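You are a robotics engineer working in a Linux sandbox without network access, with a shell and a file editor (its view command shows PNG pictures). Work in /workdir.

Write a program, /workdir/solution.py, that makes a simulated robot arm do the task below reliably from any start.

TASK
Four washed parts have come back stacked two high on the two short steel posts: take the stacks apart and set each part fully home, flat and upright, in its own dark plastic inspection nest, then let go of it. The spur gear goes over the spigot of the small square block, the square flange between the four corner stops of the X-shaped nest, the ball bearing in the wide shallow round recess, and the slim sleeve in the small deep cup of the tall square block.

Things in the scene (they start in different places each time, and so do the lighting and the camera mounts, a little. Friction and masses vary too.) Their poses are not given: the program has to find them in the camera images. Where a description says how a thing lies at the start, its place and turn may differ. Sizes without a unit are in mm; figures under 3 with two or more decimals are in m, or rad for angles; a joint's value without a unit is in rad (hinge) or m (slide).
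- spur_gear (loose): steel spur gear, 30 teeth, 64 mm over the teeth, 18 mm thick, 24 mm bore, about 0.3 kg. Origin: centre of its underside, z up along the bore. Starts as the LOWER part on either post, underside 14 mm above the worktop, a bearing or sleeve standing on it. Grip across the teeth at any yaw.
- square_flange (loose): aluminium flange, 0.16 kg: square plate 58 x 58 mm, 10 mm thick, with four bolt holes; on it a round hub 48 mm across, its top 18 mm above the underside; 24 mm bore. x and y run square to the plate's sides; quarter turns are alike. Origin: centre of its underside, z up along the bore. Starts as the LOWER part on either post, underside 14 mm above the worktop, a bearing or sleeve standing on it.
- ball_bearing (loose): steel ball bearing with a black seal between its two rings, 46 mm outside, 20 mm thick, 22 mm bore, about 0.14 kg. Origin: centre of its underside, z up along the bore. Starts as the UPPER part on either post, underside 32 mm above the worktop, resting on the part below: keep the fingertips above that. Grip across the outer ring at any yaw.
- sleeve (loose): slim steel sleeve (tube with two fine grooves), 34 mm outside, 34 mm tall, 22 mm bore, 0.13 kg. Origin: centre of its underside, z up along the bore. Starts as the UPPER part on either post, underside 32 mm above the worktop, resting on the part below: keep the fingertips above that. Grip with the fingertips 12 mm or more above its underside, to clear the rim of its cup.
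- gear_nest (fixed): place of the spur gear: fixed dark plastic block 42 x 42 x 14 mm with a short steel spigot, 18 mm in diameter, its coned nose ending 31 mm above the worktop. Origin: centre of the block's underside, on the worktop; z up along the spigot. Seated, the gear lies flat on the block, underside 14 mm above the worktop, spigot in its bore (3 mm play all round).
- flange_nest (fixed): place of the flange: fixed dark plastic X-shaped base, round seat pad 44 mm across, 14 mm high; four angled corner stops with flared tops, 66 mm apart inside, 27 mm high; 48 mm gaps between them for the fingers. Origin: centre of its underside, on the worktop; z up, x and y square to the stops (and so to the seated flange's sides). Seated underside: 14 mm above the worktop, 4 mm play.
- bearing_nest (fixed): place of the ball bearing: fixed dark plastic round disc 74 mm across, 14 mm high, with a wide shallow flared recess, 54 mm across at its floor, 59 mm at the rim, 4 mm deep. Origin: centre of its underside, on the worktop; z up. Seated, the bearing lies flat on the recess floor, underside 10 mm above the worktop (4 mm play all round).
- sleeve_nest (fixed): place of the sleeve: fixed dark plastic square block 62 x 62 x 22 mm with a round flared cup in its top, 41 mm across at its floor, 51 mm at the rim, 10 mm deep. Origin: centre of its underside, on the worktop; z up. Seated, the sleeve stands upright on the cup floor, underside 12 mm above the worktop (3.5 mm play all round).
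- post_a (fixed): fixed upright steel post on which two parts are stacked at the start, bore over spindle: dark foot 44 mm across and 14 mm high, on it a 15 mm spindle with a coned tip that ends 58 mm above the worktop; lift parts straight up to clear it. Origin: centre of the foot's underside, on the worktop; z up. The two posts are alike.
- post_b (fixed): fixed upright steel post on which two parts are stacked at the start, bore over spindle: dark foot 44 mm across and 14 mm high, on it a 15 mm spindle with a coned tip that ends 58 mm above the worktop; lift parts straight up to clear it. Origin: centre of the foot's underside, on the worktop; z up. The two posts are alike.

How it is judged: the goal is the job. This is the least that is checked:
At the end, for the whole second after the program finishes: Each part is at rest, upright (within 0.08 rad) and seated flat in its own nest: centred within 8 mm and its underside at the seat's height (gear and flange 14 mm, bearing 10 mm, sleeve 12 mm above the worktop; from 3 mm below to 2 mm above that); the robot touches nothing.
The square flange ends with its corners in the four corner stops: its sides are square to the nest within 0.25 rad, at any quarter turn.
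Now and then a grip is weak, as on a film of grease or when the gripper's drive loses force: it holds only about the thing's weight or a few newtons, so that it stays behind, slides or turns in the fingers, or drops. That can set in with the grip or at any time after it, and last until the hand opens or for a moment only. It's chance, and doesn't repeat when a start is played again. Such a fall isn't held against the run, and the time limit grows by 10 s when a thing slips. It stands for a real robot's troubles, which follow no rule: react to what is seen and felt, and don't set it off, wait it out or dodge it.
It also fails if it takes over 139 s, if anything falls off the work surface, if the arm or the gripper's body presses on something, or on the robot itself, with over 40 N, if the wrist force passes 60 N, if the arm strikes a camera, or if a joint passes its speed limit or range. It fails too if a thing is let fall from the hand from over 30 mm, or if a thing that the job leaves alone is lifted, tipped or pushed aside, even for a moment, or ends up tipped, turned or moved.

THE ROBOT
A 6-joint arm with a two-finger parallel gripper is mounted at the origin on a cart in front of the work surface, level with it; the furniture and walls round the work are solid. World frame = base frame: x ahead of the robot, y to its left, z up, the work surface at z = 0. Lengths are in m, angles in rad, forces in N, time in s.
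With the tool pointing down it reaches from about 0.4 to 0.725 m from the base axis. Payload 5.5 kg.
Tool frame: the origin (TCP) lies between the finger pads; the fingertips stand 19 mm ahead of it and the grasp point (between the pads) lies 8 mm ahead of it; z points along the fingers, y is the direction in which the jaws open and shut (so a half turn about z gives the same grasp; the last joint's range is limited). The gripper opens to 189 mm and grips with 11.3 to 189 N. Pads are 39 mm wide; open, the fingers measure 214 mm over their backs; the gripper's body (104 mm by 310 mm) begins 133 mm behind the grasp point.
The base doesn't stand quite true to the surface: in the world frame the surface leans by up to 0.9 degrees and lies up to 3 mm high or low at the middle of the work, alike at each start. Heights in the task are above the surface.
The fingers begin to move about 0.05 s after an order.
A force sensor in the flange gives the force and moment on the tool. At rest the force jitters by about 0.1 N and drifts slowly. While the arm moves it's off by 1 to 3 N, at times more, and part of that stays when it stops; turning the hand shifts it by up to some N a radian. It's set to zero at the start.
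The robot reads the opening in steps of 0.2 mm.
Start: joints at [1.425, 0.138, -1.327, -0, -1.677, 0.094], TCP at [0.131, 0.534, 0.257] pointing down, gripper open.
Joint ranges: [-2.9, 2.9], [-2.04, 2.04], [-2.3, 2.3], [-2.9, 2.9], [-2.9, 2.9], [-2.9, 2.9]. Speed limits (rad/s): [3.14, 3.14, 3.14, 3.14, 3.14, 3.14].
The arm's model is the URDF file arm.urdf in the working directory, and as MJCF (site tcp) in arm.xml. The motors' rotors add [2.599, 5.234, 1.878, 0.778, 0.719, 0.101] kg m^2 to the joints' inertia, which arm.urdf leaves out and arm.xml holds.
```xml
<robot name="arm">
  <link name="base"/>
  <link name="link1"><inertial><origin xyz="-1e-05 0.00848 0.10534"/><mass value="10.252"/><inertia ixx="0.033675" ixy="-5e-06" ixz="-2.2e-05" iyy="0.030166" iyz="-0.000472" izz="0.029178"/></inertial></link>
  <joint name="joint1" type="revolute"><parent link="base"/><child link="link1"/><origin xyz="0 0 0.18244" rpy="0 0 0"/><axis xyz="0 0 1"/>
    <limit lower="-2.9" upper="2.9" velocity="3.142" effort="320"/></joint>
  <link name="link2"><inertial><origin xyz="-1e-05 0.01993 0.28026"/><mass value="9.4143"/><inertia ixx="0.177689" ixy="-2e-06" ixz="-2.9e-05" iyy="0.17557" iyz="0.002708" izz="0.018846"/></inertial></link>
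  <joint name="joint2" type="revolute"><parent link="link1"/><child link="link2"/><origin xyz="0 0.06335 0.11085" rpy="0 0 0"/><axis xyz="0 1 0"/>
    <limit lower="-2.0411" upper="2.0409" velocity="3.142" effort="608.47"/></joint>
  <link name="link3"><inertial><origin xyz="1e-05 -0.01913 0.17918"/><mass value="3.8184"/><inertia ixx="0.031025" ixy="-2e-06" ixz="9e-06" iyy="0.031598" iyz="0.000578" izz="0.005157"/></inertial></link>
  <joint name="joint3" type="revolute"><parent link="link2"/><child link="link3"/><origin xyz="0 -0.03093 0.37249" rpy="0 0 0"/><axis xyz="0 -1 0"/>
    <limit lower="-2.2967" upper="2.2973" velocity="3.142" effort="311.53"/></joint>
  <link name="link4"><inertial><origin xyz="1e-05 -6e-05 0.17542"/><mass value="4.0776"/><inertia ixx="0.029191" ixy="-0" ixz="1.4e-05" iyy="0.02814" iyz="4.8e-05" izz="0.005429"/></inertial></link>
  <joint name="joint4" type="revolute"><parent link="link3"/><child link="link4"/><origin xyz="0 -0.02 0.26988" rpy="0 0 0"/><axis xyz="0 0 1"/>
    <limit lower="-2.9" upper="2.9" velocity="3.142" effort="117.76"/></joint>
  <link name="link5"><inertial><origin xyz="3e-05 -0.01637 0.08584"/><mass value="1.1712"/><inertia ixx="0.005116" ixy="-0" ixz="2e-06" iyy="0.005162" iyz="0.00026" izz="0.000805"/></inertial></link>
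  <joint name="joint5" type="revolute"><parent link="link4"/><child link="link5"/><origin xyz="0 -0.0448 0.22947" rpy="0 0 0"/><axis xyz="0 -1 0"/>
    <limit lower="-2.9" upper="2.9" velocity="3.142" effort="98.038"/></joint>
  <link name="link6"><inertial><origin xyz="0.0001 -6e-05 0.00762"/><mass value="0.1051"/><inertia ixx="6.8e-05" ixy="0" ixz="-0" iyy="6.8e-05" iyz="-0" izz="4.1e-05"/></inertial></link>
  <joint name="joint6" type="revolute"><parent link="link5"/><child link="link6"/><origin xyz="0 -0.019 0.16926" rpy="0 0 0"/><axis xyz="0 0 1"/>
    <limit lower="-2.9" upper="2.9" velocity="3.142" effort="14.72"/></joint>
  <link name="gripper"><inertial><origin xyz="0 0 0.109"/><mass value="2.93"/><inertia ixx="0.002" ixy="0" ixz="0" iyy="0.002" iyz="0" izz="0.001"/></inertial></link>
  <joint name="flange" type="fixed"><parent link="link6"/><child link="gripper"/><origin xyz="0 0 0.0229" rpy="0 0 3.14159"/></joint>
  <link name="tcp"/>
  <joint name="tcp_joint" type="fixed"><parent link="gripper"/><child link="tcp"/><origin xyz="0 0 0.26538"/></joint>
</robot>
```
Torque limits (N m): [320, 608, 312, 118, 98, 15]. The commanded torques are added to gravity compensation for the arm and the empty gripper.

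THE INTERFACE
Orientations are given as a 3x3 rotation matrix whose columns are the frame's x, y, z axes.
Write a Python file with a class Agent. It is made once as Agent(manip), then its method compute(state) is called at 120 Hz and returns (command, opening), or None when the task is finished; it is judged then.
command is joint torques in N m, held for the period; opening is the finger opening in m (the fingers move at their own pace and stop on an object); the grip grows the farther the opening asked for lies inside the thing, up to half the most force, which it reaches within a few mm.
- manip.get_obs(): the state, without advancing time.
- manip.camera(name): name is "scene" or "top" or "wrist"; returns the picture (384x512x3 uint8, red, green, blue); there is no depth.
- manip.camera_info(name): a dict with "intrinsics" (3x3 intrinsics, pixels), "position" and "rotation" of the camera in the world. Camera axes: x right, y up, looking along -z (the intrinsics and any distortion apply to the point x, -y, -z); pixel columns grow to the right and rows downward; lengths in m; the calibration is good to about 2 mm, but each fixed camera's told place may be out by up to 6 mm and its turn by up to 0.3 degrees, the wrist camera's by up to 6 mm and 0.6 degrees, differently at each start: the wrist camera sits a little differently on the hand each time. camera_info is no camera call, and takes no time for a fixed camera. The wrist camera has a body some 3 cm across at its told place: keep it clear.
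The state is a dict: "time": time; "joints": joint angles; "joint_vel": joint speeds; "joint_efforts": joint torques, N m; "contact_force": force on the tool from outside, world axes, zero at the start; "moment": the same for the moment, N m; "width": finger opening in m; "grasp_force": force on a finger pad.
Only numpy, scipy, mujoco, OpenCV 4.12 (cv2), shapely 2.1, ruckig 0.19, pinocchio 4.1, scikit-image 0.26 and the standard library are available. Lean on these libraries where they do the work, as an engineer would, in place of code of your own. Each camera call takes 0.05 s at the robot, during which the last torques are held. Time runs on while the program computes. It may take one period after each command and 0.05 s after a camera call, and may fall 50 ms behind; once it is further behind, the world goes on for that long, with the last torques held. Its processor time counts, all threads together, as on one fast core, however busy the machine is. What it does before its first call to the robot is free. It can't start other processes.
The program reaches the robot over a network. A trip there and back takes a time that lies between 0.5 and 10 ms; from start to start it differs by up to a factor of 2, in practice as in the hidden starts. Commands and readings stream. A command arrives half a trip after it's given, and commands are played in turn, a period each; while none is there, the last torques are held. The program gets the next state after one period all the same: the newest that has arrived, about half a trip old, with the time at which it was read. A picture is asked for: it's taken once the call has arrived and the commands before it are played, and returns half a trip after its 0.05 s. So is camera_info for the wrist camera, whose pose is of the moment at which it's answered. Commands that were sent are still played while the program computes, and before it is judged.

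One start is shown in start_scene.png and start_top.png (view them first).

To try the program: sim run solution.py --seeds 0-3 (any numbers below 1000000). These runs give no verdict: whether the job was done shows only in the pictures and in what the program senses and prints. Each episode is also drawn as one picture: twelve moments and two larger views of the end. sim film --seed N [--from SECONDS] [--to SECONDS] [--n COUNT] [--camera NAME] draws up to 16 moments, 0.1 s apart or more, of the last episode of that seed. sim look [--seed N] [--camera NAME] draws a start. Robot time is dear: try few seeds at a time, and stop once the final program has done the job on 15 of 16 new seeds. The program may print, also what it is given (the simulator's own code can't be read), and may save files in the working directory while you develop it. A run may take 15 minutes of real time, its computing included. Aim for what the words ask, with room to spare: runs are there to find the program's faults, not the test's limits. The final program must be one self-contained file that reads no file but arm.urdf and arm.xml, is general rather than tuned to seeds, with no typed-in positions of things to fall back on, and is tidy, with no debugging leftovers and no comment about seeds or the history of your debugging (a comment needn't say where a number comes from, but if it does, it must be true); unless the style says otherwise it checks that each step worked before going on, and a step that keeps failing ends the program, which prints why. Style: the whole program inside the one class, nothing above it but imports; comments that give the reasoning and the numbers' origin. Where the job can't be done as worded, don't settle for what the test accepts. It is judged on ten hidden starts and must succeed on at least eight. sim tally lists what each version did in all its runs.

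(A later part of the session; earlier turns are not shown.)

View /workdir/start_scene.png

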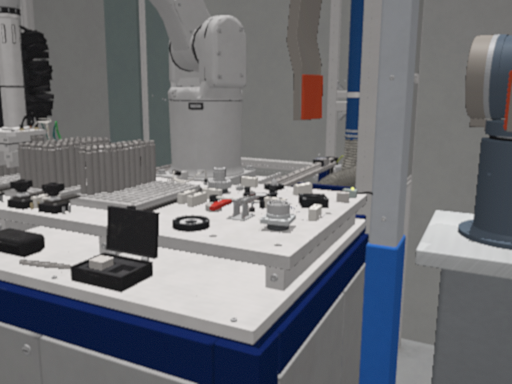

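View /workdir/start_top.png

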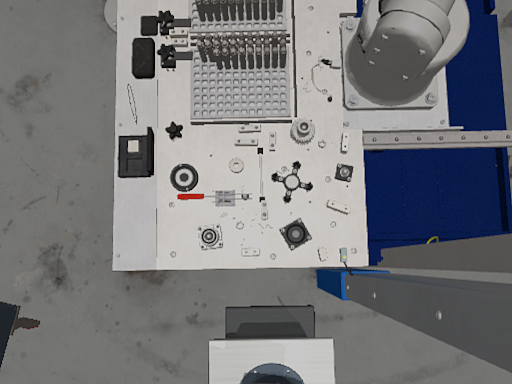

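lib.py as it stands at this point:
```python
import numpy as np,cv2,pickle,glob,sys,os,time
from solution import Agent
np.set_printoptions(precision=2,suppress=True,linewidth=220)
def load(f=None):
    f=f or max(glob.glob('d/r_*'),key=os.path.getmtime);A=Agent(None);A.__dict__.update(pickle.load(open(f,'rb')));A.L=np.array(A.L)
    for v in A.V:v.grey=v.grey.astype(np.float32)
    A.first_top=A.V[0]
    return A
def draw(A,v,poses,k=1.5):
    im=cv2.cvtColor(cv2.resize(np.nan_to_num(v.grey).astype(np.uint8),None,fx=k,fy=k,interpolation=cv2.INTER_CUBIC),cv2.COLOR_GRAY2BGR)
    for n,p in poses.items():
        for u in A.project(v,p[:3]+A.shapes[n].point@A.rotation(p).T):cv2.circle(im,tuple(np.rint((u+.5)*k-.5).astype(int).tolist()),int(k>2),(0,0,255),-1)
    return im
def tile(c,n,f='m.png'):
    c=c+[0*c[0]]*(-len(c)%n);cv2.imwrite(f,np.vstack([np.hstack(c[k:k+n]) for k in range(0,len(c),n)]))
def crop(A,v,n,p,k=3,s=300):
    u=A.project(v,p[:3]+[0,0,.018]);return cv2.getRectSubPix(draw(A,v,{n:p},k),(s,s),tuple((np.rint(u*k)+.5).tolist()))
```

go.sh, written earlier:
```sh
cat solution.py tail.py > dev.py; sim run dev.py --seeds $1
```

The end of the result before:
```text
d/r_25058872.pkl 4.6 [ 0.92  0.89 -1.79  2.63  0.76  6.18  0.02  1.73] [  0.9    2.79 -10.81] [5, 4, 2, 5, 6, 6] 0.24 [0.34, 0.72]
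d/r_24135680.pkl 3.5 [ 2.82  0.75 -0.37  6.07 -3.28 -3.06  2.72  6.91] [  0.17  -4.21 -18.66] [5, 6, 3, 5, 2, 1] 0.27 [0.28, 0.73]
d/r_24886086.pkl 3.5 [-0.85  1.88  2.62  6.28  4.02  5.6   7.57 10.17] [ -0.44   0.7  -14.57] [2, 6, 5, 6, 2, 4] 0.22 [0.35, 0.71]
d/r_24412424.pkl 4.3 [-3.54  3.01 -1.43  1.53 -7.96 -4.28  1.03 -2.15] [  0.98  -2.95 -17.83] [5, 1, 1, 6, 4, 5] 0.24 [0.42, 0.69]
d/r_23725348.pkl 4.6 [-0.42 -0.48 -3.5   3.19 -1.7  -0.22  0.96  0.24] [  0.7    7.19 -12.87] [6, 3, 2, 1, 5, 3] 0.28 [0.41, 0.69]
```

```bash
cd /workdir; cat > tc2.py <<'E'
from lib import *
from scipy.optimize import least_squares
from types import SimpleNamespace as NS
D=[]
for f in sorted(glob.glob('d/r_*'),key=os.path.getmtime):
  A=load(f);A.camera_fix*=0;A.plane*=0;A.poses=dict(A.P0);V=A.V[1:9]
  seen=A.calibrate(V);D.append((A,seen))
  for v in V: print(v.id,' '.join(e.name[:1]+e.name[-1]+str((least_squares(lambda d:A.misfit(e,A.poses[e.name]+np.r_[d[:2]/1e3,0,0,0,0])+d[2]*e.sign,[0,0,0],loss='soft_l1',f_scale=.3).x).round(1)) for e in seen if e.view is v))
for n in A.poses:
    sh=A.shapes[n];pt=sh.point[sh.exact];nr=sh.normal[sh.exact]
    st=np.r_[np.where((nr[:,0]==1))[0],len(pt)]
    for a,b in zip(st,st[1:]):
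        S=[]
        for B,E in D:
            for e in E:
                if e.name==n:
                    idx=np.linalg.norm(e.point[:,None]-pt,axis=2).argmin(1);k=(idx>=a)&(idx<b);S.append((B,e,k,nr[idx[k]]))
        f=lambda d:np.concatenate([B.misfit(NS(view=e.view,point=e.point[k]+(d[:3]+d[3]*N)/1e3,pixel=e.pixel[k],normal=e.normal[k]),B.poses[n]) for B,e,k,N in S])
        r=least_squares(f,np.zeros(4),loss='soft_l1',f_scale=.2);print(n,pt[a:b].mean(0)*1e3,(pt[a]-pt[a:b].mean(0))[:1]*1e3,r.x,np.median(abs(r.fun)).round(2),len(r.fun))
E
python3 tc2.py; sh go.sh 0-1
```

```text
1 ft[ 0.  -0.   0.2] st[-0.   0.1 -0.1]
2 ft[-0.2 -0.1  0.3] st[-0.   0.1  0. ]
3 bt[ 0.  -0.   0.2] st[-0.2 -0.2  0. ] gt[ 0.1 -0.   0.2] se[-0.1  0.2  0.2]
4 bt[ 0.1 -0.1  0.3] bg[-0.  -0.  -0.1] st[ 0.1  0.  -0.1] gt[0.1 0.  0.2] se[-0.   0.2  0.2]
5 bg[ 0.1 -0.   0.2] st[ 0.1 -0.  -0. ] gt[-0.1 -0.1  0.2] se[-0.  -0.1  0.2]
6 bt[-0.   0.1  0.2] bg[-0.1  0.   0.1] gt[-0.1  0.   0.1] se[-0.  -0.2  0.1]
7 bt[-0.   0.1  0.2] bg[ 0.1 -0.  -0. ] gt[ 0.   0.1 -0. ] se[ 0.1 -0.3  0.2]
8 bt[-0.1  0.   0.3] gt[-0.1 -0.   0.2] se[0.  0.  0.2]
1 gt[-0.2 -0.1  0.1] se[-0.   0.   0.2]
2 gt[0.1 0.1 0.3]
3 bt[ 0.1 -0.   0.3] bg[-0.1  0.1  0.1] ft[-0.   0.3  0.2] st[-0. -0.  0.]
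4 bt[-0.1 -0.2  0.4] bg[0.  0.  0.2] ft[-0.1 -0.2  0.2] st[ 0.1 -0.   0.1]
5 bg[-0.  -0.   0.2] st[-0.   0.   0.1]
6 bt[-0.2  0.   0.3] bg[ 0.  -0.   0.1] st[0.2 0.1 0. ]
7 bt[-0.   0.2  0.2] bg[-0.  -0.2 -0.1] ft[-0.   0.3  0.2]
8 bt[0.1 0.  0.3] bg[ 0.1 -0.   0.2] st[-0.2 -0.   0.1]
1 bt[-0.1 -0.   0.2] gt[ 0.  -0.   0.2]
2 bt[0.  0.  0.2]
3 bg[ 0.1  0.  -0. ] ft[-0.  -0.1  0.1] st[ 0.1  0.  -0. ]
4 bg[-0.  0. -0.] ft[ 0.1 -0.1  0.1] st[-0.1 -0.2 -0. ] gt[-0.1  0.1  0.2] se[-0.2  0.2  0.1]
5 bg[ 0.2  0.1 -0.1] st[-0.  0.  0.] se[0.2 0.1 0.1]
6 bg[-0.1 -0.1 -0.1] ft[0.3 0.  0.1] st[-0.1  0.1 -0. ] se[ 0.  -0.2  0.2]
7 bg[-0.1 -0.1  0.1] ft[-0.1  0.5 -0. ] st[-0.1  0.  -0.1] se[ 0.  -0.2  0.2]
8 bg[-0.  -0.1 -0. ] ft[-0.2 -0.   0.1] st[ 0.2 -0.   0. ]
1 ft[-0.   0.   0.2]
2 bg[-0.  -0.   0.1]
3 bt[-0.  -0.   0.3] st[-0. -0.  0.] gt[-0.   0.   0.1] se[ 0.2 -0.   0.2]
4 st[-0.  0.  0.] se[0.1 0.1 0.2]
5 bt[ 0.1 -0.   0.2] st[-0.   0.   0.1] gt[0.  0.  0.1] se[-0.   0.   0.3]
6 bt[0.  0.  0.3] st[0.  0.  0.1] gt[0.  0.1 0.3] se[-0.2 -0.1  0.1]
7 bt[0.  0.  0.2] st[ 0.  -0.1  0. ] gt[-0.   0.1  0.3]
8 bt[-0.1 -0.   0.3] st[0. 0. 0.] se[ 0.  -0.   0.2]
1 ft[-0.1  0.1  0.1] st[0. 0. 0.]
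2 ft[-0.  -0.   0.1]
3 bt[-0.1 -0.   0.2] bg[-0.  -0.1 -0.2] gt[ 0.1 -0.1  0.2] se[-0.1  0.2  0.3]
4 bt[-0.1 -0.1  0.3] gt[0.  0.  0.1]
5 bt[0.2 0.1 0.3] bg[ 0.1 -0.1  0.2]
6 bt[ 0.  -0.   0.3] gt[-0.2  0.1  0.1] se[ 0.4 -0.3  0.5]
7 bt[-0.1  0.   0.2] gt[0.  0.2 0.2]
8 bt[-0.1 -0.1  0.4] bg[-0.   0.1  0.1] gt[-0.  -0.2  0.2] se[ 0.  -0.1  0.6]
bearing_nest [ 0. -0. 10.] [12.] [ 0.01 -0.02  0.18  0.32] 0.13 693
bearing_nest [-0. -0. 10.] [23.] [-0.01  0.01  0.09 -0.19] 0.15 1059
bearing [-0.  0. 20.] [11.] [-0.03  0.01 -0.24  0.24] 0.17 515
bearing [-0. -0. 20.] [14.6] [-0.01  0.   -0.03 -0.08] 0.16 697
bearing [-0. -0. 20.] [19.4] [-0.    0.   -0.07 -0.1 ] 0.17 886
flange_nest [-0. -0. 14.] [17.] [-0.01  0.   -0.84 -0.31] 0.15 543
flange_nest [21.5 21.5  8. ] [4.8] [0.09 0.05 1.26 0.11] 0.18 151
flange_nest [-21.5 -21.5   8. ] [4.8] [-0.02 -0.05  1.14  0.14] 0.2 142
flange_nest [ 21.5 -21.5   8. ] [4.8] [ 0.04 -0.05  1.1   0.11] 0.17 156
flange_nest [-21.5  21.5   8. ] [4.8] [0.02 0.09 1.45 0.12] 0.17 123
sleeve_nest [-0. -0. 12.] [9.] [0.01 0.03 0.08 0.09] 0.12 515
sleeve_nest [24.7 24.7 22. ] [4.5] [ 0.22  0.21  0.02 -0.1 ] 0.14 208
sleeve_nest [-24.7 -24.7  22. ] [4.5] [-0.21 -0.22  0.11 -0.05] 0.16 259
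sleeve_nest [ 24.7 -24.7  22. ] [4.5] [ 0.2  -0.2   0.01 -0.08] 0.14 237
sleeve_nest [-24.7  24.7  22. ] [4.5] [-0.2   0.18  0.1  -0.11] 0.14 218
gear_nest [ 0. -0. 14.] [12.] [ 0.02  0.01  0.22 -0.24] 0.14 541
gear_nest [15.3 15.3 14. ] [4.8] [-0.   -0.02 -0.31 -0.01] 0.22 199
gear_nest [-15.3 -15.3  14. ] [4.8] [ 0.03  0.04 -0.44 -0.09] 0.18 180
sleeve [-0.  0. 34.] [11.] [-0.01 -0.03 -0.28  0.17] 0.2 500
seed 0: ran (63.77 s, 4.24 s of it while the program computed)
  peaks (forces smoothed over 0.04 s; joint_speed as a share of its limit): {'wrist_N': 11.26, 'joint_speed': 0.7}
  printed:
    14.2 cal [-3.4  3.  -1.5  1.5 -7.6 -4.3  1.  -2.6] [  1.   -3.5 -17.9] {'bearing_nest': 5, 'bearing': 1, 'flange_nest': 1, 'sleeve_nest': 6, 'gear_nest': 4, 'sleeve': 5}
    18.3 loc sleeve (array([ -0.1,   0.2,   0. , -47. ,   5.6,   3.2]), [61, 25])
    24.8 letgo sleeve [ 0.1  0.5 -0.3] w 32.0 g 94
    27.2 loc sleeve (array([   1.7,    0.8,   -0.7, -206.3,    1.6,    0.4]), [54, 75])
    29.5 loc bearing (array([  0.3,   0.7,   0.3, -80.3,  42.4, -12.7]), [88, 89])
    35.9 letgo bearing [ 0.1  0.9 -1.4] w 44.9 g 94
    38.3 loc bearing (array([  1.6,   0.1,  -0.7, 292.3, -21.9,  -2.7]), [90, 89])
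    41.0 loc gear (array([ 0.2, -0.6, -2.1,  9.1,  8.4, -1.5]), [94, 45])
    47.8 letgo gear [ 0.3  0.8 -1.7] w 63.5 g 94
    50.2 loc gear (array([   -1.6,    -0.5,     0.7, -2525.7,     1.7,     2.4]), [39, 65])
    53.0 loc flange (array([  0. ,   0.1,   0.8, -24. ,  32.5,   7.9]), [81, 75])
    59.7 letgo flange [ 0.2 -0.2  0.3] w 57.6 g 95
    62.2 loc flange (array([-0.5, -2. ,  1.7, -0. , 11.2, -9.7]), [86, 95])
    All four parts are seated.
    /workdir/d/r_24412424.pkl
seed 1: ran (61.43 s, 4.04 s of it while the program computed)
  peaks (forces smoothed over 0.04 s; joint_speed as a share of its limit): {'wrist_N': 12.66, 'joint_speed': 0.78}
  printed:
    13.3 cal [ 2.8  0.8 -0.1  5.9 -3.3 -3.2  3.4  5.9] [  0.1  -7.6 -19.6] {'bearing_nest': 5, 'bearing': 6, 'flange_nest': 3, 'sleeve_nest': 5, 'gear_nest': 2, 'sleeve': 1}
    17.6 loc sleeve (array([ 0.2,  0.8,  1.9, 25.6, 28.3, -0.8]), [100, 96])
    24.0 letgo sleeve [-0.   1.  -2.3] w 33.3 g 101
    26.4 loc sleeve (array([  -1.5,    0.1,   -0.4, -574.5,   11.8,  -10.1]), [100, 100])
    28.8 loc bearing (array([  0.7,  -0. ,  -0.1, 139.3,  -1. , -31.3]), [100, 100])
    35.1 letgo bearing [0.  0.7 0.5] w 44.2 g 95
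    37.5 loc bearing (array([   1.2,   -0.4,    0.5, -308.1,  -32.6,   -1.2]), [100, 100])
    39.9 loc gear (array([  0.3,   1.3,   5.3,  -8.8, 111.5,  -1.1]), [90, 81])
    46.3 letgo gear [ 0.1 -0.2 -1.5] w 63.0 g 95
    48.8 loc gear (array([ 1.4, -2.9,  2.6,  2.2, -2. ,  1.4]), [52, 48])
    51.0 loc flange (array([  0. ,  -1. ,   1.8, -25.8,  35.6,   3.6]), [97, 90])
    57.4 letgo flange [ 0.2  0.9 -0.6] w 57.6 g 94
    59.8 loc flange (array([ 0.2, -0.6,  0.5, -0.5, 39.6, -6. ]), [100, 100])
    All four parts are seated.
    /workdir/d/r_24135680.pkl
seed 0 drawn, picture: /workdir/pics/film_11_0.png
seed 1 drawn, picture: /workdir/pics/film_11_1.png
2 run
```

```bash
cd /workdir; python3 -c "
from lib import *
import mujoco
C=[];M=[]
for f in (24412424,24135680):
  A=load('d/r_%d.pkl'%f);L=A.L
  for n,g,ids,r in A.LOC:
    for i in ids:C.append(crop(A,A.V[i],n,r))
  M.append(cv2.resize((A.clutter.T[::-1,::-1]*255).astype(np.uint8),None,fx=2,fy=2))
tile(C,6);tile(M,2,'m2.png')
for r in L[(L[:,0]>19)&(L[:,0]<24.6)][::8]:print('%.2f'%r[0],(r[1:4]-r[7:10])*1e3,r[16:22]*1e3,r[25].round(1),r[10:13],r[13:15]*[1e3,1])
"
```

View /workdir/m.png

View /workdir/m2.png

```text
19.01 [ 0.48 -1.12  0.14] [-0.39 -0.01 -0.03 -2.17  0.04  0.71] -6.8 [-8.91 11.06  0.62] [46.03  0.  ]
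19.07 [ 0.5  -1.16  0.15] [-0.46 -0.01 -0.01 -2.19  0.04  0.73] -6.9 [-8.92 10.65  0.14] [46.03  0.  ]
19.14 [ 0.52 -1.21  0.16] [-0.53 -0.    0.02 -2.21  0.02  0.75] -7.0 [-8.74 10.76 -0.14] [46.03  0.  ]
19.21 [ 0.53 -1.25  0.14] [-0.58  0.05  0.04 -2.23 -0.    0.76] -7.1 [-8.8  11.4  -1.28] [46.03  0.  ]
19.27 [ 0.49 -1.26 -0.03] [-0.58  0.18 -0.14 -2.22  0.2   0.76] -7.1 [-8.94 11.06  0.13] [46.03  0.  ]
19.34 [ 0.48 -1.27 -0.04] [-0.58  0.19 -0.16 -2.22  0.19  0.76] -7.1 [-7.96 11.64  1.27] [42.57  0.  ]
19.41 [ 0.45 -1.21 -0.04] [-0.58  0.18 -0.15 -2.07  0.18  0.76] -6.8 [-7.19 12.36  0.28] [33.33 94.58]
19.48 [ 0.38 -1.02 -0.07] [-0.58  0.18 -0.14 -1.62  0.2   0.76] -6.6 [-8.59 11.07 -0.93] [33.33 94.48]
19.54 [ 0.36 -0.97 -0.07] [-0.58  0.17 -0.14 -1.51  0.19  0.76] -6.6 [-8.62 10.74 -0.76] [33.33 94.48]
19.61 [ 0.35 -0.96 -0.03] [-0.58  0.15 -0.08 -1.47  0.1   0.76] -6.7 [-8.58 11.14 -0.76] [33.33 94.48]
19.68 [ 0.44 -0.78  1.01] [-0.55 -0.57  1.16 -1.23 -1.48  0.75] -6.8 [-8.77 10.8  -3.7 ] [33.33 94.48]
19.74 [ 0.61 -0.61  1.65] [-0.43 -1.18  1.69 -1.16 -1.96  0.72] -6.7 [-9.18 10.42 -5.11] [33.33 94.48]
19.81 [ 0.48 -0.49  1.33] [-0.23 -0.99  1.29 -1.1  -1.5   0.67] -6.3 [-7.75 10.19 -3.04] [33.33 94.48]
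19.88 [ 0.3  -0.38  0.88] [ 0.   -0.65  0.81 -1.04 -1.02  0.61] -5.9 [-8.1  11.45 -1.77] [33.33 94.48]
19.94 [ 0.18 -0.25  0.55] [ 0.23 -0.39  0.47 -0.98 -0.63  0.56] -5.7 [-8.64 11.35  0.39] [33.33 94.48]
20.01 [ 0.1  -0.16  0.31] [ 0.38 -0.23  0.2  -0.94 -0.35  0.52] -5.6 [-8.78 11.41  1.55] [33.33 94.48]
20.07 [ 0.08 -0.12  0.28] [ 0.44 -0.22  0.16 -0.94 -0.29  0.5 ] -5.8 [-9.6  11.19 -0.04] [33.33 94.48]
20.14 [ 0.12 -0.11  0.43] [ 0.45 -0.36  0.28 -0.94 -0.39  0.5 ] -5.9 [-9.85 11.14 -1.82] [33.33 94.48]
20.21 [-0.   -0.26  0.31] [ 0.33 -0.54 -0.2  -0.99 -0.28 -0.06] -6.3 [-10.99  13.11  -3.76] [33.33 94.48]
20.27 [-0.22 -0.38 -0.4 ] [ 0.3  -0.57 -1.68 -1.01  0.91 -1.52] -6.7 [-6.39 15.35 -1.21] [33.33 94.48]
20.34 [ 0.08 -0.32 -0.56] [ 0.28 -0.43 -1.84 -1.12  1.82 -1.75] -7.2 [-5.88 15.94 -1.28] [33.33 94.48]
20.41 [ 0.23 -0.36 -0.47] [ 0.28 -0.21 -1.4  -1.33  1.67 -1.51] -7.5 [-6.59 16.35 -2.01] [33.33 94.47]
20.48 [ 0.28 -0.52 -0.32] [ 0.25 -0.11 -1.01 -1.63  1.26 -1.13] -7.8 [-4.7  15.29 -2.55] [33.33 94.46]
20.54 [ 0.32 -0.69 -0.19] [ 0.26 -0.   -0.67 -2.02  0.89 -0.86] -7.8 [-5.   15.83  0.06] [33.33 94.46]
20.61 [ 0.37 -0.84 -0.1 ] [ 0.37  0.19 -0.33 -2.49  0.61 -0.79] -7.7 [-7.3  11.24 -2.39] [33.33 94.45]
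20.68 [ 0.37 -1.1  -0.01] [ 0.34  0.2  -0.22 -2.99  0.4  -0.61] -7.8 [-7.3  12.97 -0.55] [33.33 94.45]
20.74 [ 0.27 -1.06  0.04] [ 0.14  0.13 -0.14 -2.6   0.23 -0.4 ] -6.7 [-6.45 12.32 -1.64] [33.33 94.45]
20.81 [ 0.19 -0.76  0.05] [ 0.03  0.18  0.03 -1.79  0.11 -0.28] -6.5 [-6.3  12.64 -1.84] [33.33 94.45]
20.88 [ 0.2  -0.66  0.05] [ 0.    0.23  0.12 -1.52  0.16 -0.21] -6.1 [-7.68  8.77 -1.75] [33.33 94.45]
20.94 [-0.11 -0.66  0.09] [-0.02  0.26  0.23 -1.42 -0.56 -0.2 ] -5.6 [-6.35  9.92 -2.11] [33.33 94.46]
21.01 [-0.56 -0.67  0.15] [-0.06  0.24  0.33 -1.38 -1.6  -0.18] -5.4 [-4.88 11.54 -0.42] [33.33 94.47]
21.07 [-0.45 -0.71  0.16] [-0.18  0.15  0.26 -1.39 -1.27 -0.09] -5.4 [-6.27  8.75 -0.68] [33.33 94.48]
21.14 [-0.28 -0.72  0.16] [-0.2   0.11  0.22 -1.42 -0.82 -0.01] -5.3 [-5.16  9.9  -2.86] [33.33 94.48]
21.21 [-0.23 -0.77  0.17] [-0.24  0.06  0.19 -1.49 -0.66  0.06] -5.9 [-3.95 11.34 -1.7 ] [33.33 94.48]
21.27 [-0.36 -0.83  0.15] [-0.35 -0.12 -0.03 -1.53 -0.76  0.29] -6.4 [-2.29 13.02 -1.01] [33.33 94.48]
21.34 [-0.37 -0.83  0.13] [-0.36 -0.12 -0.07 -1.53 -0.72  0.3 ] -6.5 [-3.31 13.26 -1.34] [33.33 94.48]
21.41 [ 0.08 -0.87 -0.09] [-0.41  0.34 -0.09 -1.53  0.48  0.3 ] -6.5 [-2.91 13.06  1.44] [33.33 94.48]
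21.48 [ 0.58 -0.95  0.05] [-0.53  0.42  0.28 -1.57  1.17  0.3 ] -6.8 [-3.15 13.62 -1.22] [33.33 94.48]
21.54 [ 0.57 -1.03  0.08] [-0.66  0.35  0.25 -1.6   1.18  0.3 ] -6.9 [-2.84 13.59 -1.1 ] [33.33 94.48]
21.61 [ 0.42 -0.91  0.08] [-0.39  0.26  0.17 -1.62  0.89  0.29] -6.8 [-3.39 12.46 -0.55] [33.33 94.48]
21.68 [ 0.29 -0.88  0.09] [-0.31  0.18  0.11 -1.65  0.62  0.29] -7.0 [-2.98 13.21 -0.61] [33.33 94.48]
21.74 [ 0.19 -0.89  0.1 ] [-0.3   0.11  0.06 -1.68  0.42  0.29] -6.9 [-3.14 12.99 -0.65] [33.33 94.48]
21.81 [ 0.12 -0.88  0.11] [-0.27  0.08  0.05 -1.71  0.27  0.29] -7.0 [-2.56 13.32 -0.14] [33.33 94.48]
21.88 [ 0.08 -0.89  0.11] [-0.25  0.06  0.03 -1.74  0.18  0.3 ] -7.1 [-2.8  12.75 -0.6 ] [33.33 94.48]
21.94 [ 0.05 -0.89  0.12] [-0.23  0.04  0.03 -1.77  0.11  0.3 ] -7.1 [-3.17 12.69 -1.42] [33.33 94.48]
22.01 [ 0.04 -0.9   0.13] [-0.22  0.02  0.03 -1.81  0.08  0.3 ] -7.1 [-2.7  13.23 -1.58] [33.33 94.48]
22.07 [ 0.02 -0.9   0.13] [-0.2   0.01  0.01 -1.84  0.05  0.3 ] -7.1 [-1.92 13.23 -0.73] [33.33 94.48]
22.14 [ 0.   -0.91  0.12] [-0.18  0.02 -0.   -1.88  0.03  0.31] -7.2 [-2.48 13.83 -1.4 ] [33.33 94.48]
22.21 [ 0.01 -0.92  0.13] [-0.17  0.01  0.   -1.91  0.02  0.31] -7.2 [-2.59 12.88 -1.09] [33.33 94.48]
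22.27 [ 0.01 -0.93  0.14] [-0.17 -0.    0.01 -1.95  0.02  0.31] -7.2 [-1.95 12.75 -0.29] [33.33 94.48]
22.34 [ 0.02 -0.94  0.15] [-0.15  0.    0.02 -1.99  0.01  0.32] -7.4 [-3.17 13.14 -1.  ] [33.33 94.48]
22.41 [ 0.01 -0.99  0.16] [-0.22 -0.    0.04 -2.02 -0.03  0.32] -7.4 [-3.04 13.27 -2.75] [33.33 94.48]
22.48 [-0.03 -0.99 -0.  ] [-0.23  0.16 -0.15 -2.02  0.21  0.33] -7.3 [-4.02 13.49 -2.  ] [33.33 94.48]
22.54 [-0.06 -0.99 -0.02] [-0.23  0.18 -0.17 -2.02  0.18  0.33] -7.3 [-2.38 13.44  0.1 ] [33.33 94.48]
22.61 [-0.05 -0.99 -0.03] [-0.23  0.19 -0.19 -2.02  0.24  0.33] -7.2 [-3.22 13.35 -0.74] [33.33 94.48]
22.68 [-0.04 -1.    0.02] [-0.26  0.06 -0.19 -2.03  0.2   0.33] -7.4 [-2.78 13.1  -0.55] [33.33 94.48]
22.74 [ 0.05 -1.03  0.26] [-0.31 -0.12  0.14 -2.04 -0.11  0.33] -7.4 [-2.61 12.82 -1.14] [33.33 94.48]
22.81 [ 0.06 -1.06  0.3 ] [-0.35 -0.13  0.21 -2.06 -0.18  0.33] -7.5 [-2.39 13.42 -0.75] [33.33 94.48]
22.88 [ 0.05 -1.08  0.27] [-0.4  -0.1   0.17 -2.07 -0.14  0.33] -7.5 [-2.4  13.56 -0.31] [33.33 94.48]
22.94 [ 0.04 -0.98  0.23] [-0.16 -0.06  0.12 -2.08 -0.11  0.34] -7.4 [-2.5  13.73 -0.34] [33.33 94.48]
23.01 [ 0.04 -0.99  0.21] [-0.16 -0.05  0.09 -2.1  -0.07  0.34] -7.5 [-2.84 13.69 -0.31] [33.33 94.48]
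23.07 [ 0.03 -1.01  0.2 ] [-0.2  -0.05  0.06 -2.11 -0.03  0.34] -7.5 [-3.13 14.28 -0.39] [33.33 94.48]
23.14 [ 0.02 -1.03  0.18] [-0.24 -0.03  0.03 -2.12 -0.02  0.34] -7.6 [-2.95 13.5  -0.61] [33.33 94.48]
23.21 [ 0.   -1.06  0.17] [-0.29 -0.03  0.01 -2.14 -0.01  0.35] -7.6 [-2.23 13.59 -0.7 ] [33.33 94.48]
23.27 [ 0.02 -1.07  0.17] [-0.27 -0.02  0.02 -2.17  0.01  0.35] -7.5 [-2.86 14.8  -0.58] [33.33 94.48]
23.34 [ 0.03 -0.98  0.16] [-0.08 -0.    0.02 -2.17  0.01  0.35] -7.6 [-3.45 13.38 -0.69] [33.33 94.48]
23.41 [ 0.01 -1.01  0.15] [-0.13 -0.    0.   -2.18 -0.    0.36] -7.6 [-2.87 13.22 -0.64] [33.33 94.48]
23.48 [-0.   -1.03  0.15] [-0.17 -0.   -0.01 -2.2  -0.01  0.36] -7.7 [-2.59 13.29 -0.87] [33.33 94.48]
23.54 [ 0.01 -1.06  0.16] [-0.22 -0.01  0.01 -2.21  0.    0.36] -7.7 [-2.79 13.72 -0.87] [33.33 94.48]
23.61 [ 0.   -1.08  0.15] [-0.26  0.    0.01 -2.23 -0.    0.37] -7.7 [-2.72 13.4  -0.85] [33.33 94.48]
23.68 [ 0.02 -0.98  0.15] [-0.02  0.    0.   -2.24  0.01  0.37] -7.7 [-2.97 12.61 -0.74] [33.33 94.48]
23.74 [ 0.02 -1.01  0.16] [-0.07 -0.01  0.   -2.25  0.01  0.37] -7.8 [-2.88 12.77 -1.11] [33.33 94.48]
23.81 [ 0.03 -1.03  0.17] [-0.11 -0.    0.02 -2.27  0.01  0.38] -7.7 [-2.58 12.63 -0.94] [33.33 94.48]
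23.88 [ 0.02 -1.06  0.17] [-0.16 -0.02  0.01 -2.29 -0.    0.38] -7.8 [-2.6  13.25 -0.81] [33.33 94.48]
23.94 [ 0.02 -1.09  0.16] [-0.2  -0.01 -0.   -2.3   0.02  0.39] -7.8 [-2.05 13.33 -1.23] [33.33 94.48]
24.01 [ 0.01 -1.03 -0.13] [-0.26  0.27 -0.32 -2.12  0.61  0.39] -7.7 [-4.49 18.87 11.38] [ 33.33 100.94]
24.07 [ 0.01 -1.01 -0.13] [-0.25  0.27 -0.33 -2.07  0.61  0.4 ] -7.6 [-4.03 16.89 11.44] [34.48  5.72]
24.14 [ 0.04 -1.01 -0.11] [-0.25  0.25 -0.3  -2.09  0.62  0.39] -7.7 [-4.5  16.84  7.45] [41.41  3.68]
24.21 [ 0.04 -1.01 -0.11] [-0.25  0.24 -0.29 -2.09  0.62  0.39] -7.7 [-4.49 16.23  6.08] [43.23  2.91]
24.27 [ 0.04 -1.01 -0.11] [-0.24  0.24 -0.3  -2.09  0.62  0.39] -7.7 [-4.36 16.1   5.97] [43.73  2.71]
24.34 [ 0.04 -1.01 -0.1 ] [-0.24  0.23 -0.29 -2.09  0.61  0.39] -7.7 [-4.28 16.15  5.66] [43.89  2.67]
24.41 [ 0.09 -1.    0.5 ] [-0.24 -0.15  0.62 -2.06 -0.74  0.36] -8.0 [-2.59 14.23 -1.81] [43.89  0.4 ]
24.48 [ 0.09 -0.89  1.14] [-0.04 -0.45  1.69 -2.   -2.35  0.17] -8.1 [-2.49 13.18 -4.84] [44.05  0.  ]
24.54 [ 0.02 -0.84  1.07] [-0.04 -0.37  1.63 -1.87 -2.35 -0.23] -7.7 [-2.15 12.36 -4.08] [44.05  0.  ]
```

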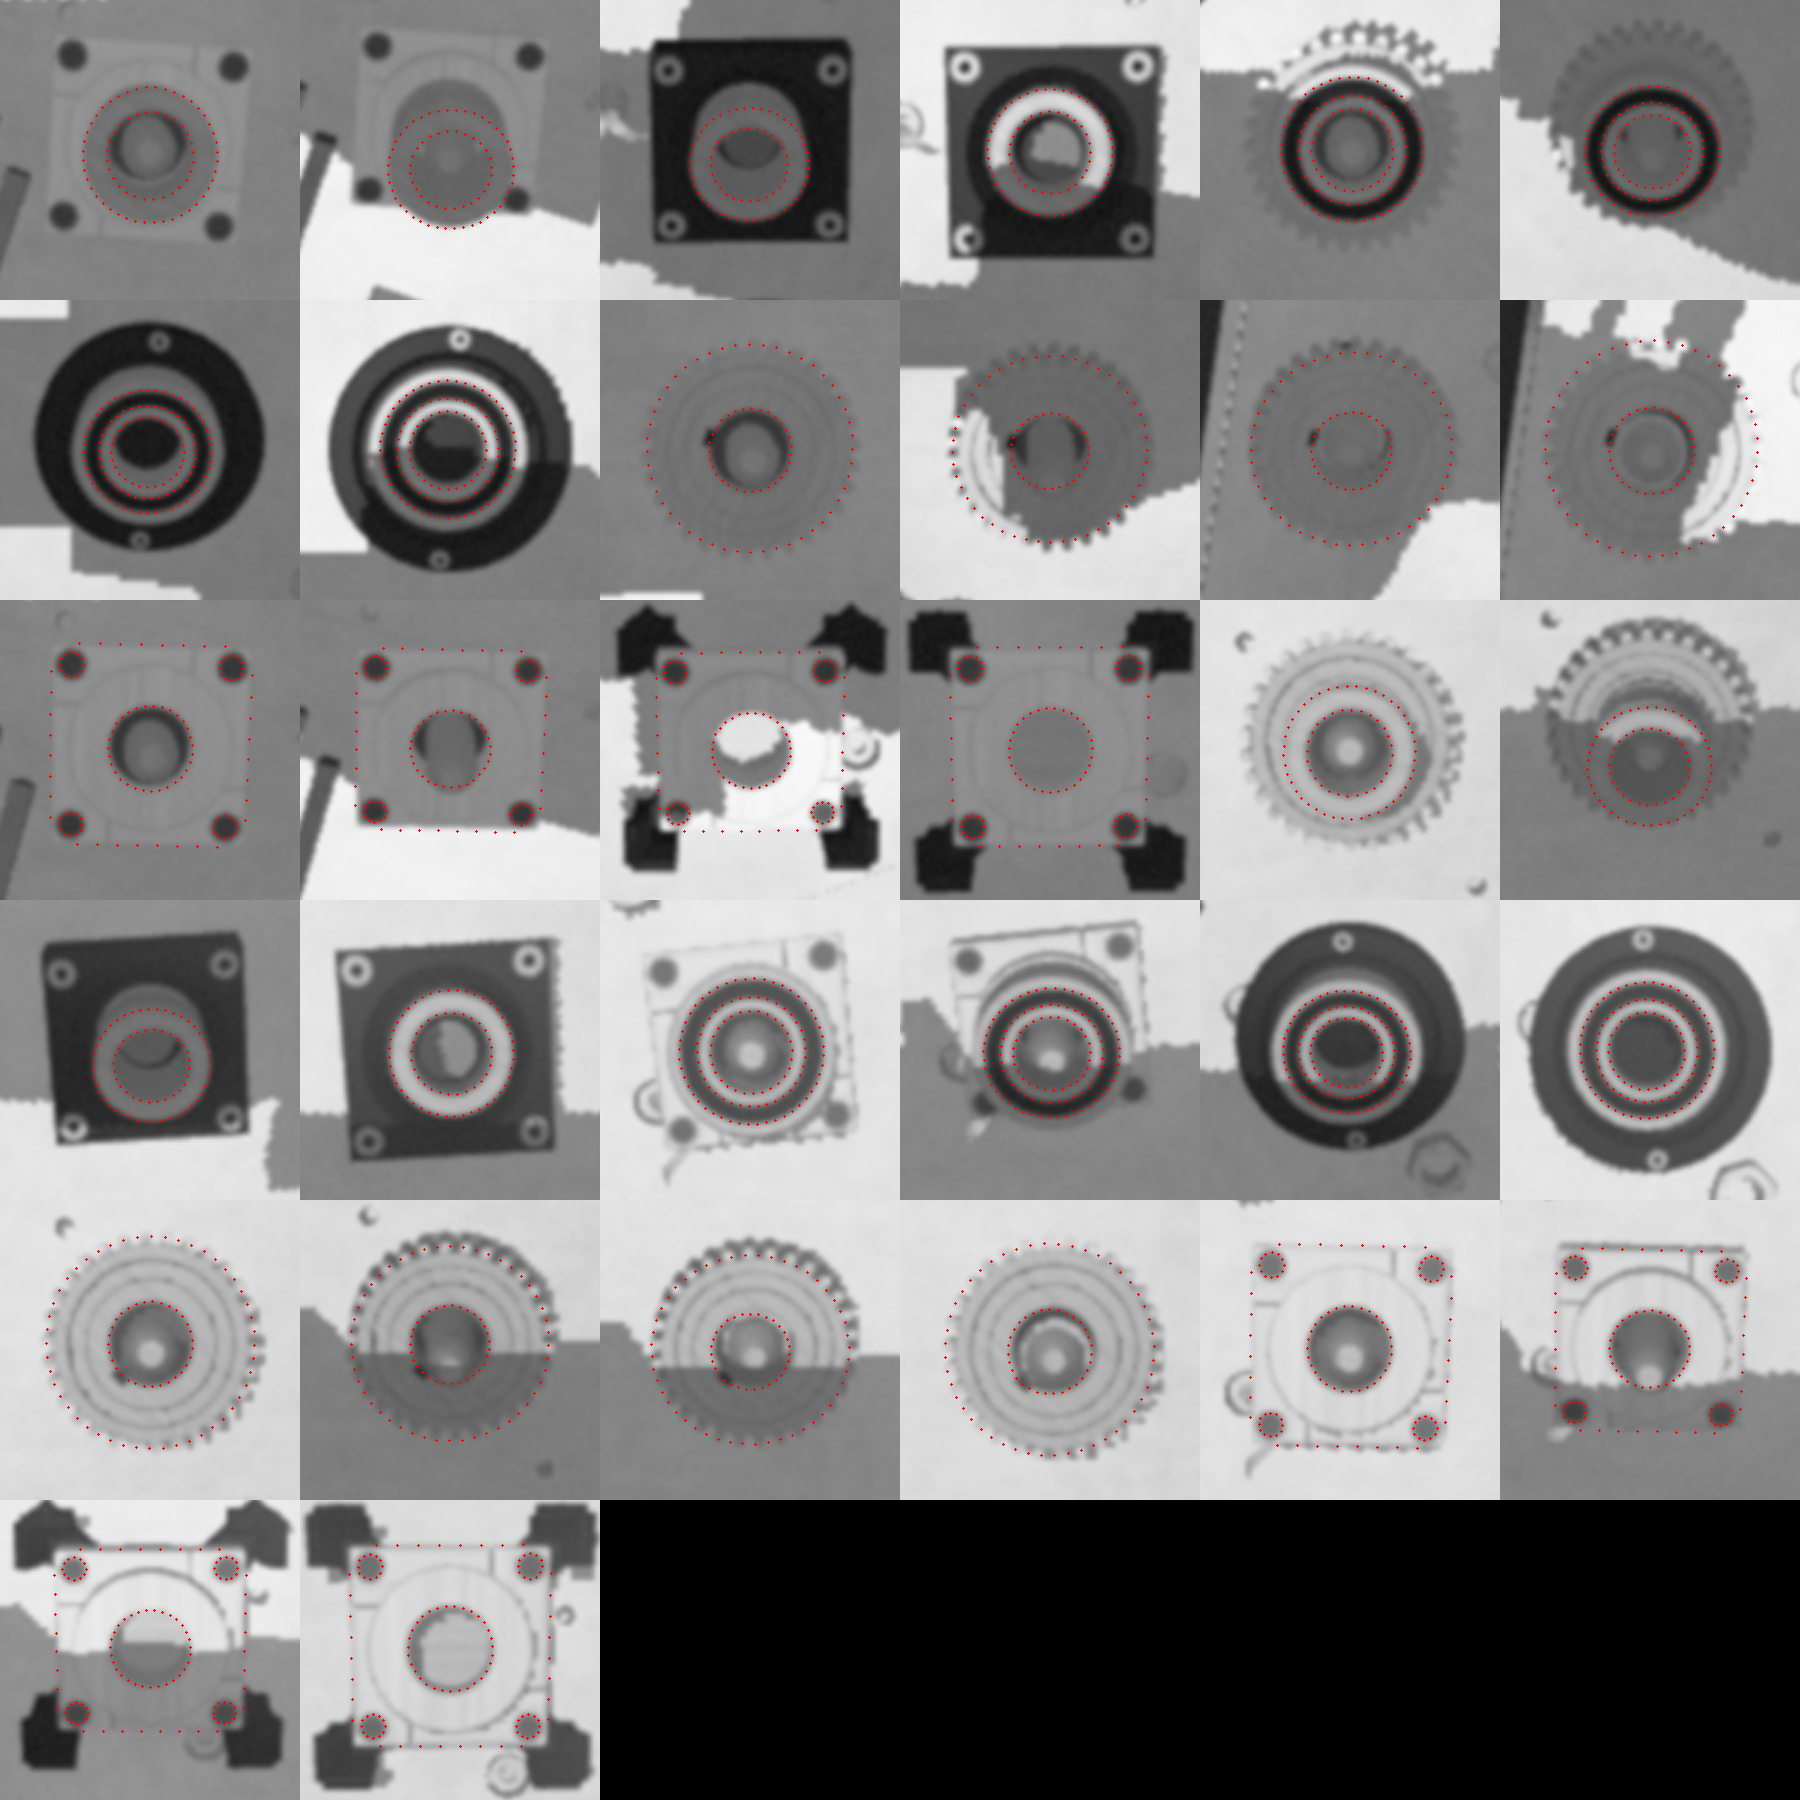

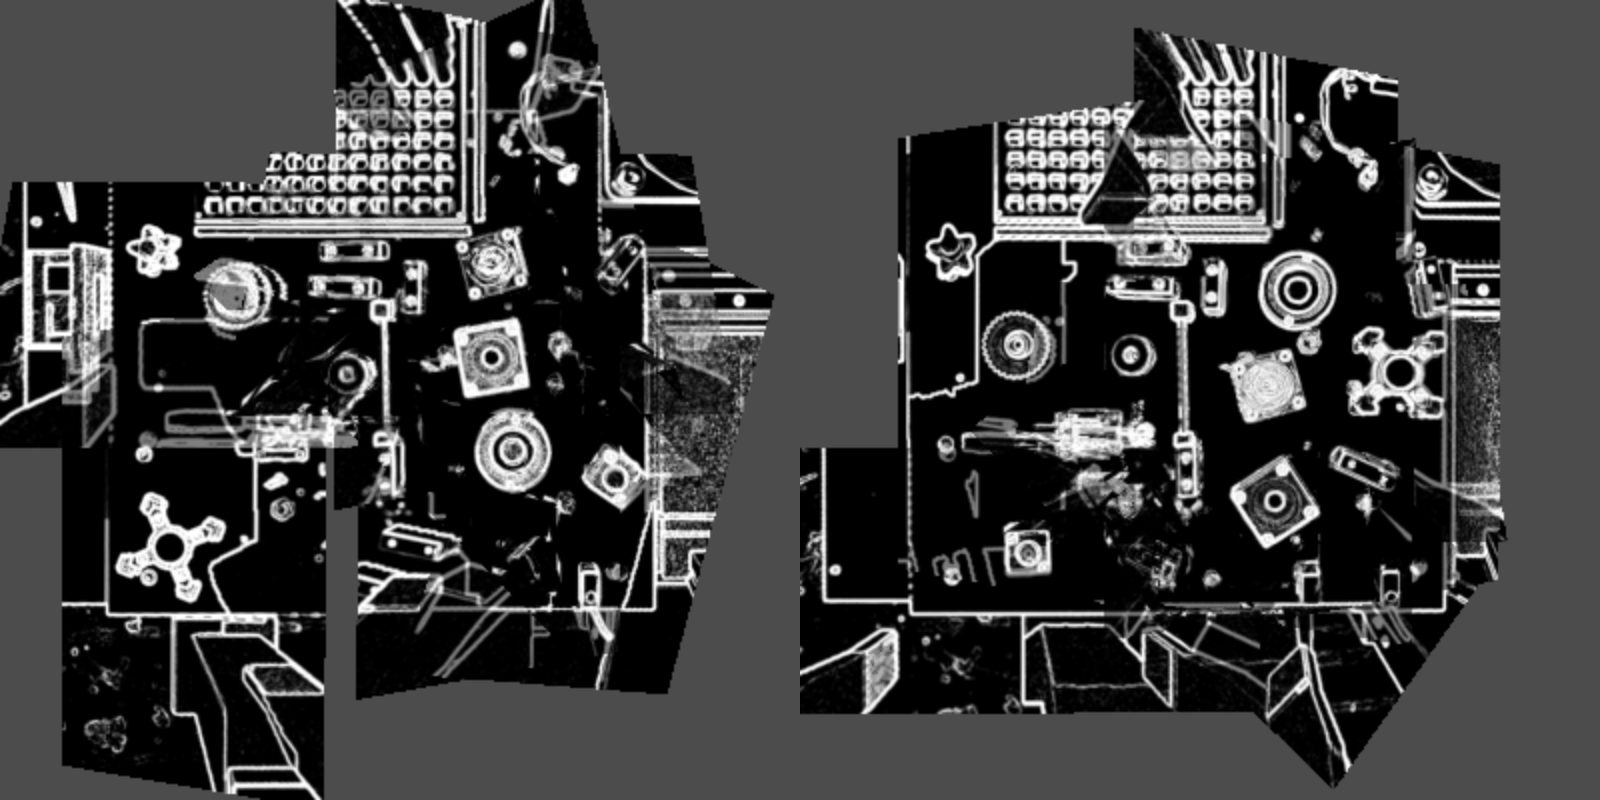

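```bash
cd /workdir; python3 -c "
from lib import *
A=load('d/r_24135680.pkl');L=A.L
n,g,ids,r=A.LOC[4];v=A.V[ids[0]];g[2]+=.0015;p=A.fit(n,g,[v],1e-4,1e-3);a=np.linspace(0,6.28,200)
for R in np.arange(10,35,.5):
  s=A.sample(v.grey,A.project(v,p[:3]+np.c_[R*np.cos(a),R*np.sin(a),0*a+18]/1e3)[None]);print(R,int(s.mean()),int(s.std()),end=' | ')
P=np.array([p for a in pickle.load(open('d/all.pkl','rb')) for p in a.values()]);az=np.arctan2(P[:,1],P[:,0]);print(P[np.argsort(az)[:12],:2]*1e3,np.argsort(az)[:12]//6)
"
```

```text
10.0 99 8 | 10.5 100 8 | 11.0 106 8 | 11.5 117 10 | 12.0 131 13 | 12.5 145 15 | 13.0 158 17 | 13.5 168 18 | 14.0 174 17 | 14.5 177 14 | 15.0 179 10 | 15.5 181 6 | 16.0 181 3 | 16.5 181 2 | 17.0 180 2 | 17.5 177 3 | 18.0 173 4 | 18.5 170 4 | 19.0 169 6 | 19.5 172 7 | 20.0 176 7 | 20.5 180 5 | 21.0 182 4 | 21.5 183 3 | 22.0 181 2 | 22.5 178 3 | 23.0 172 5 | 23.5 167 6 | 24.0 165 5 | 24.5 167 6 | 25.0 172 7 | 25.5 177 6 | 26.0 180 5 | 26.5 182 3 | 27.0 181 3 | 27.5 180 4 | 28.0 178 7 | 28.5 178 11 | 29.0 180 15 | 29.5 184 18 | 30.0 189 20 | 30.5 193 20 | 31.0 197 20 | 31.5 201 20 | 32.0 206 20 | 32.5 210 18 | 33.0 213 16 | 33.5 216 13 | 34.0 218 9 | 34.5 220 6 | [[ 466. -210.]
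 [ 476. -200.]
 [ 472. -198.]
 [ 450. -186.]
 [ 458. -188.]
 [ 488. -200.]
 [ 514. -206.]
 [ 520. -208.]
 [ 448. -178.]
 [ 454. -180.]
 [ 540. -214.]
 [ 522. -206.]] [  0  79  37  43  42  88  40  25  91  15 104  84]
```

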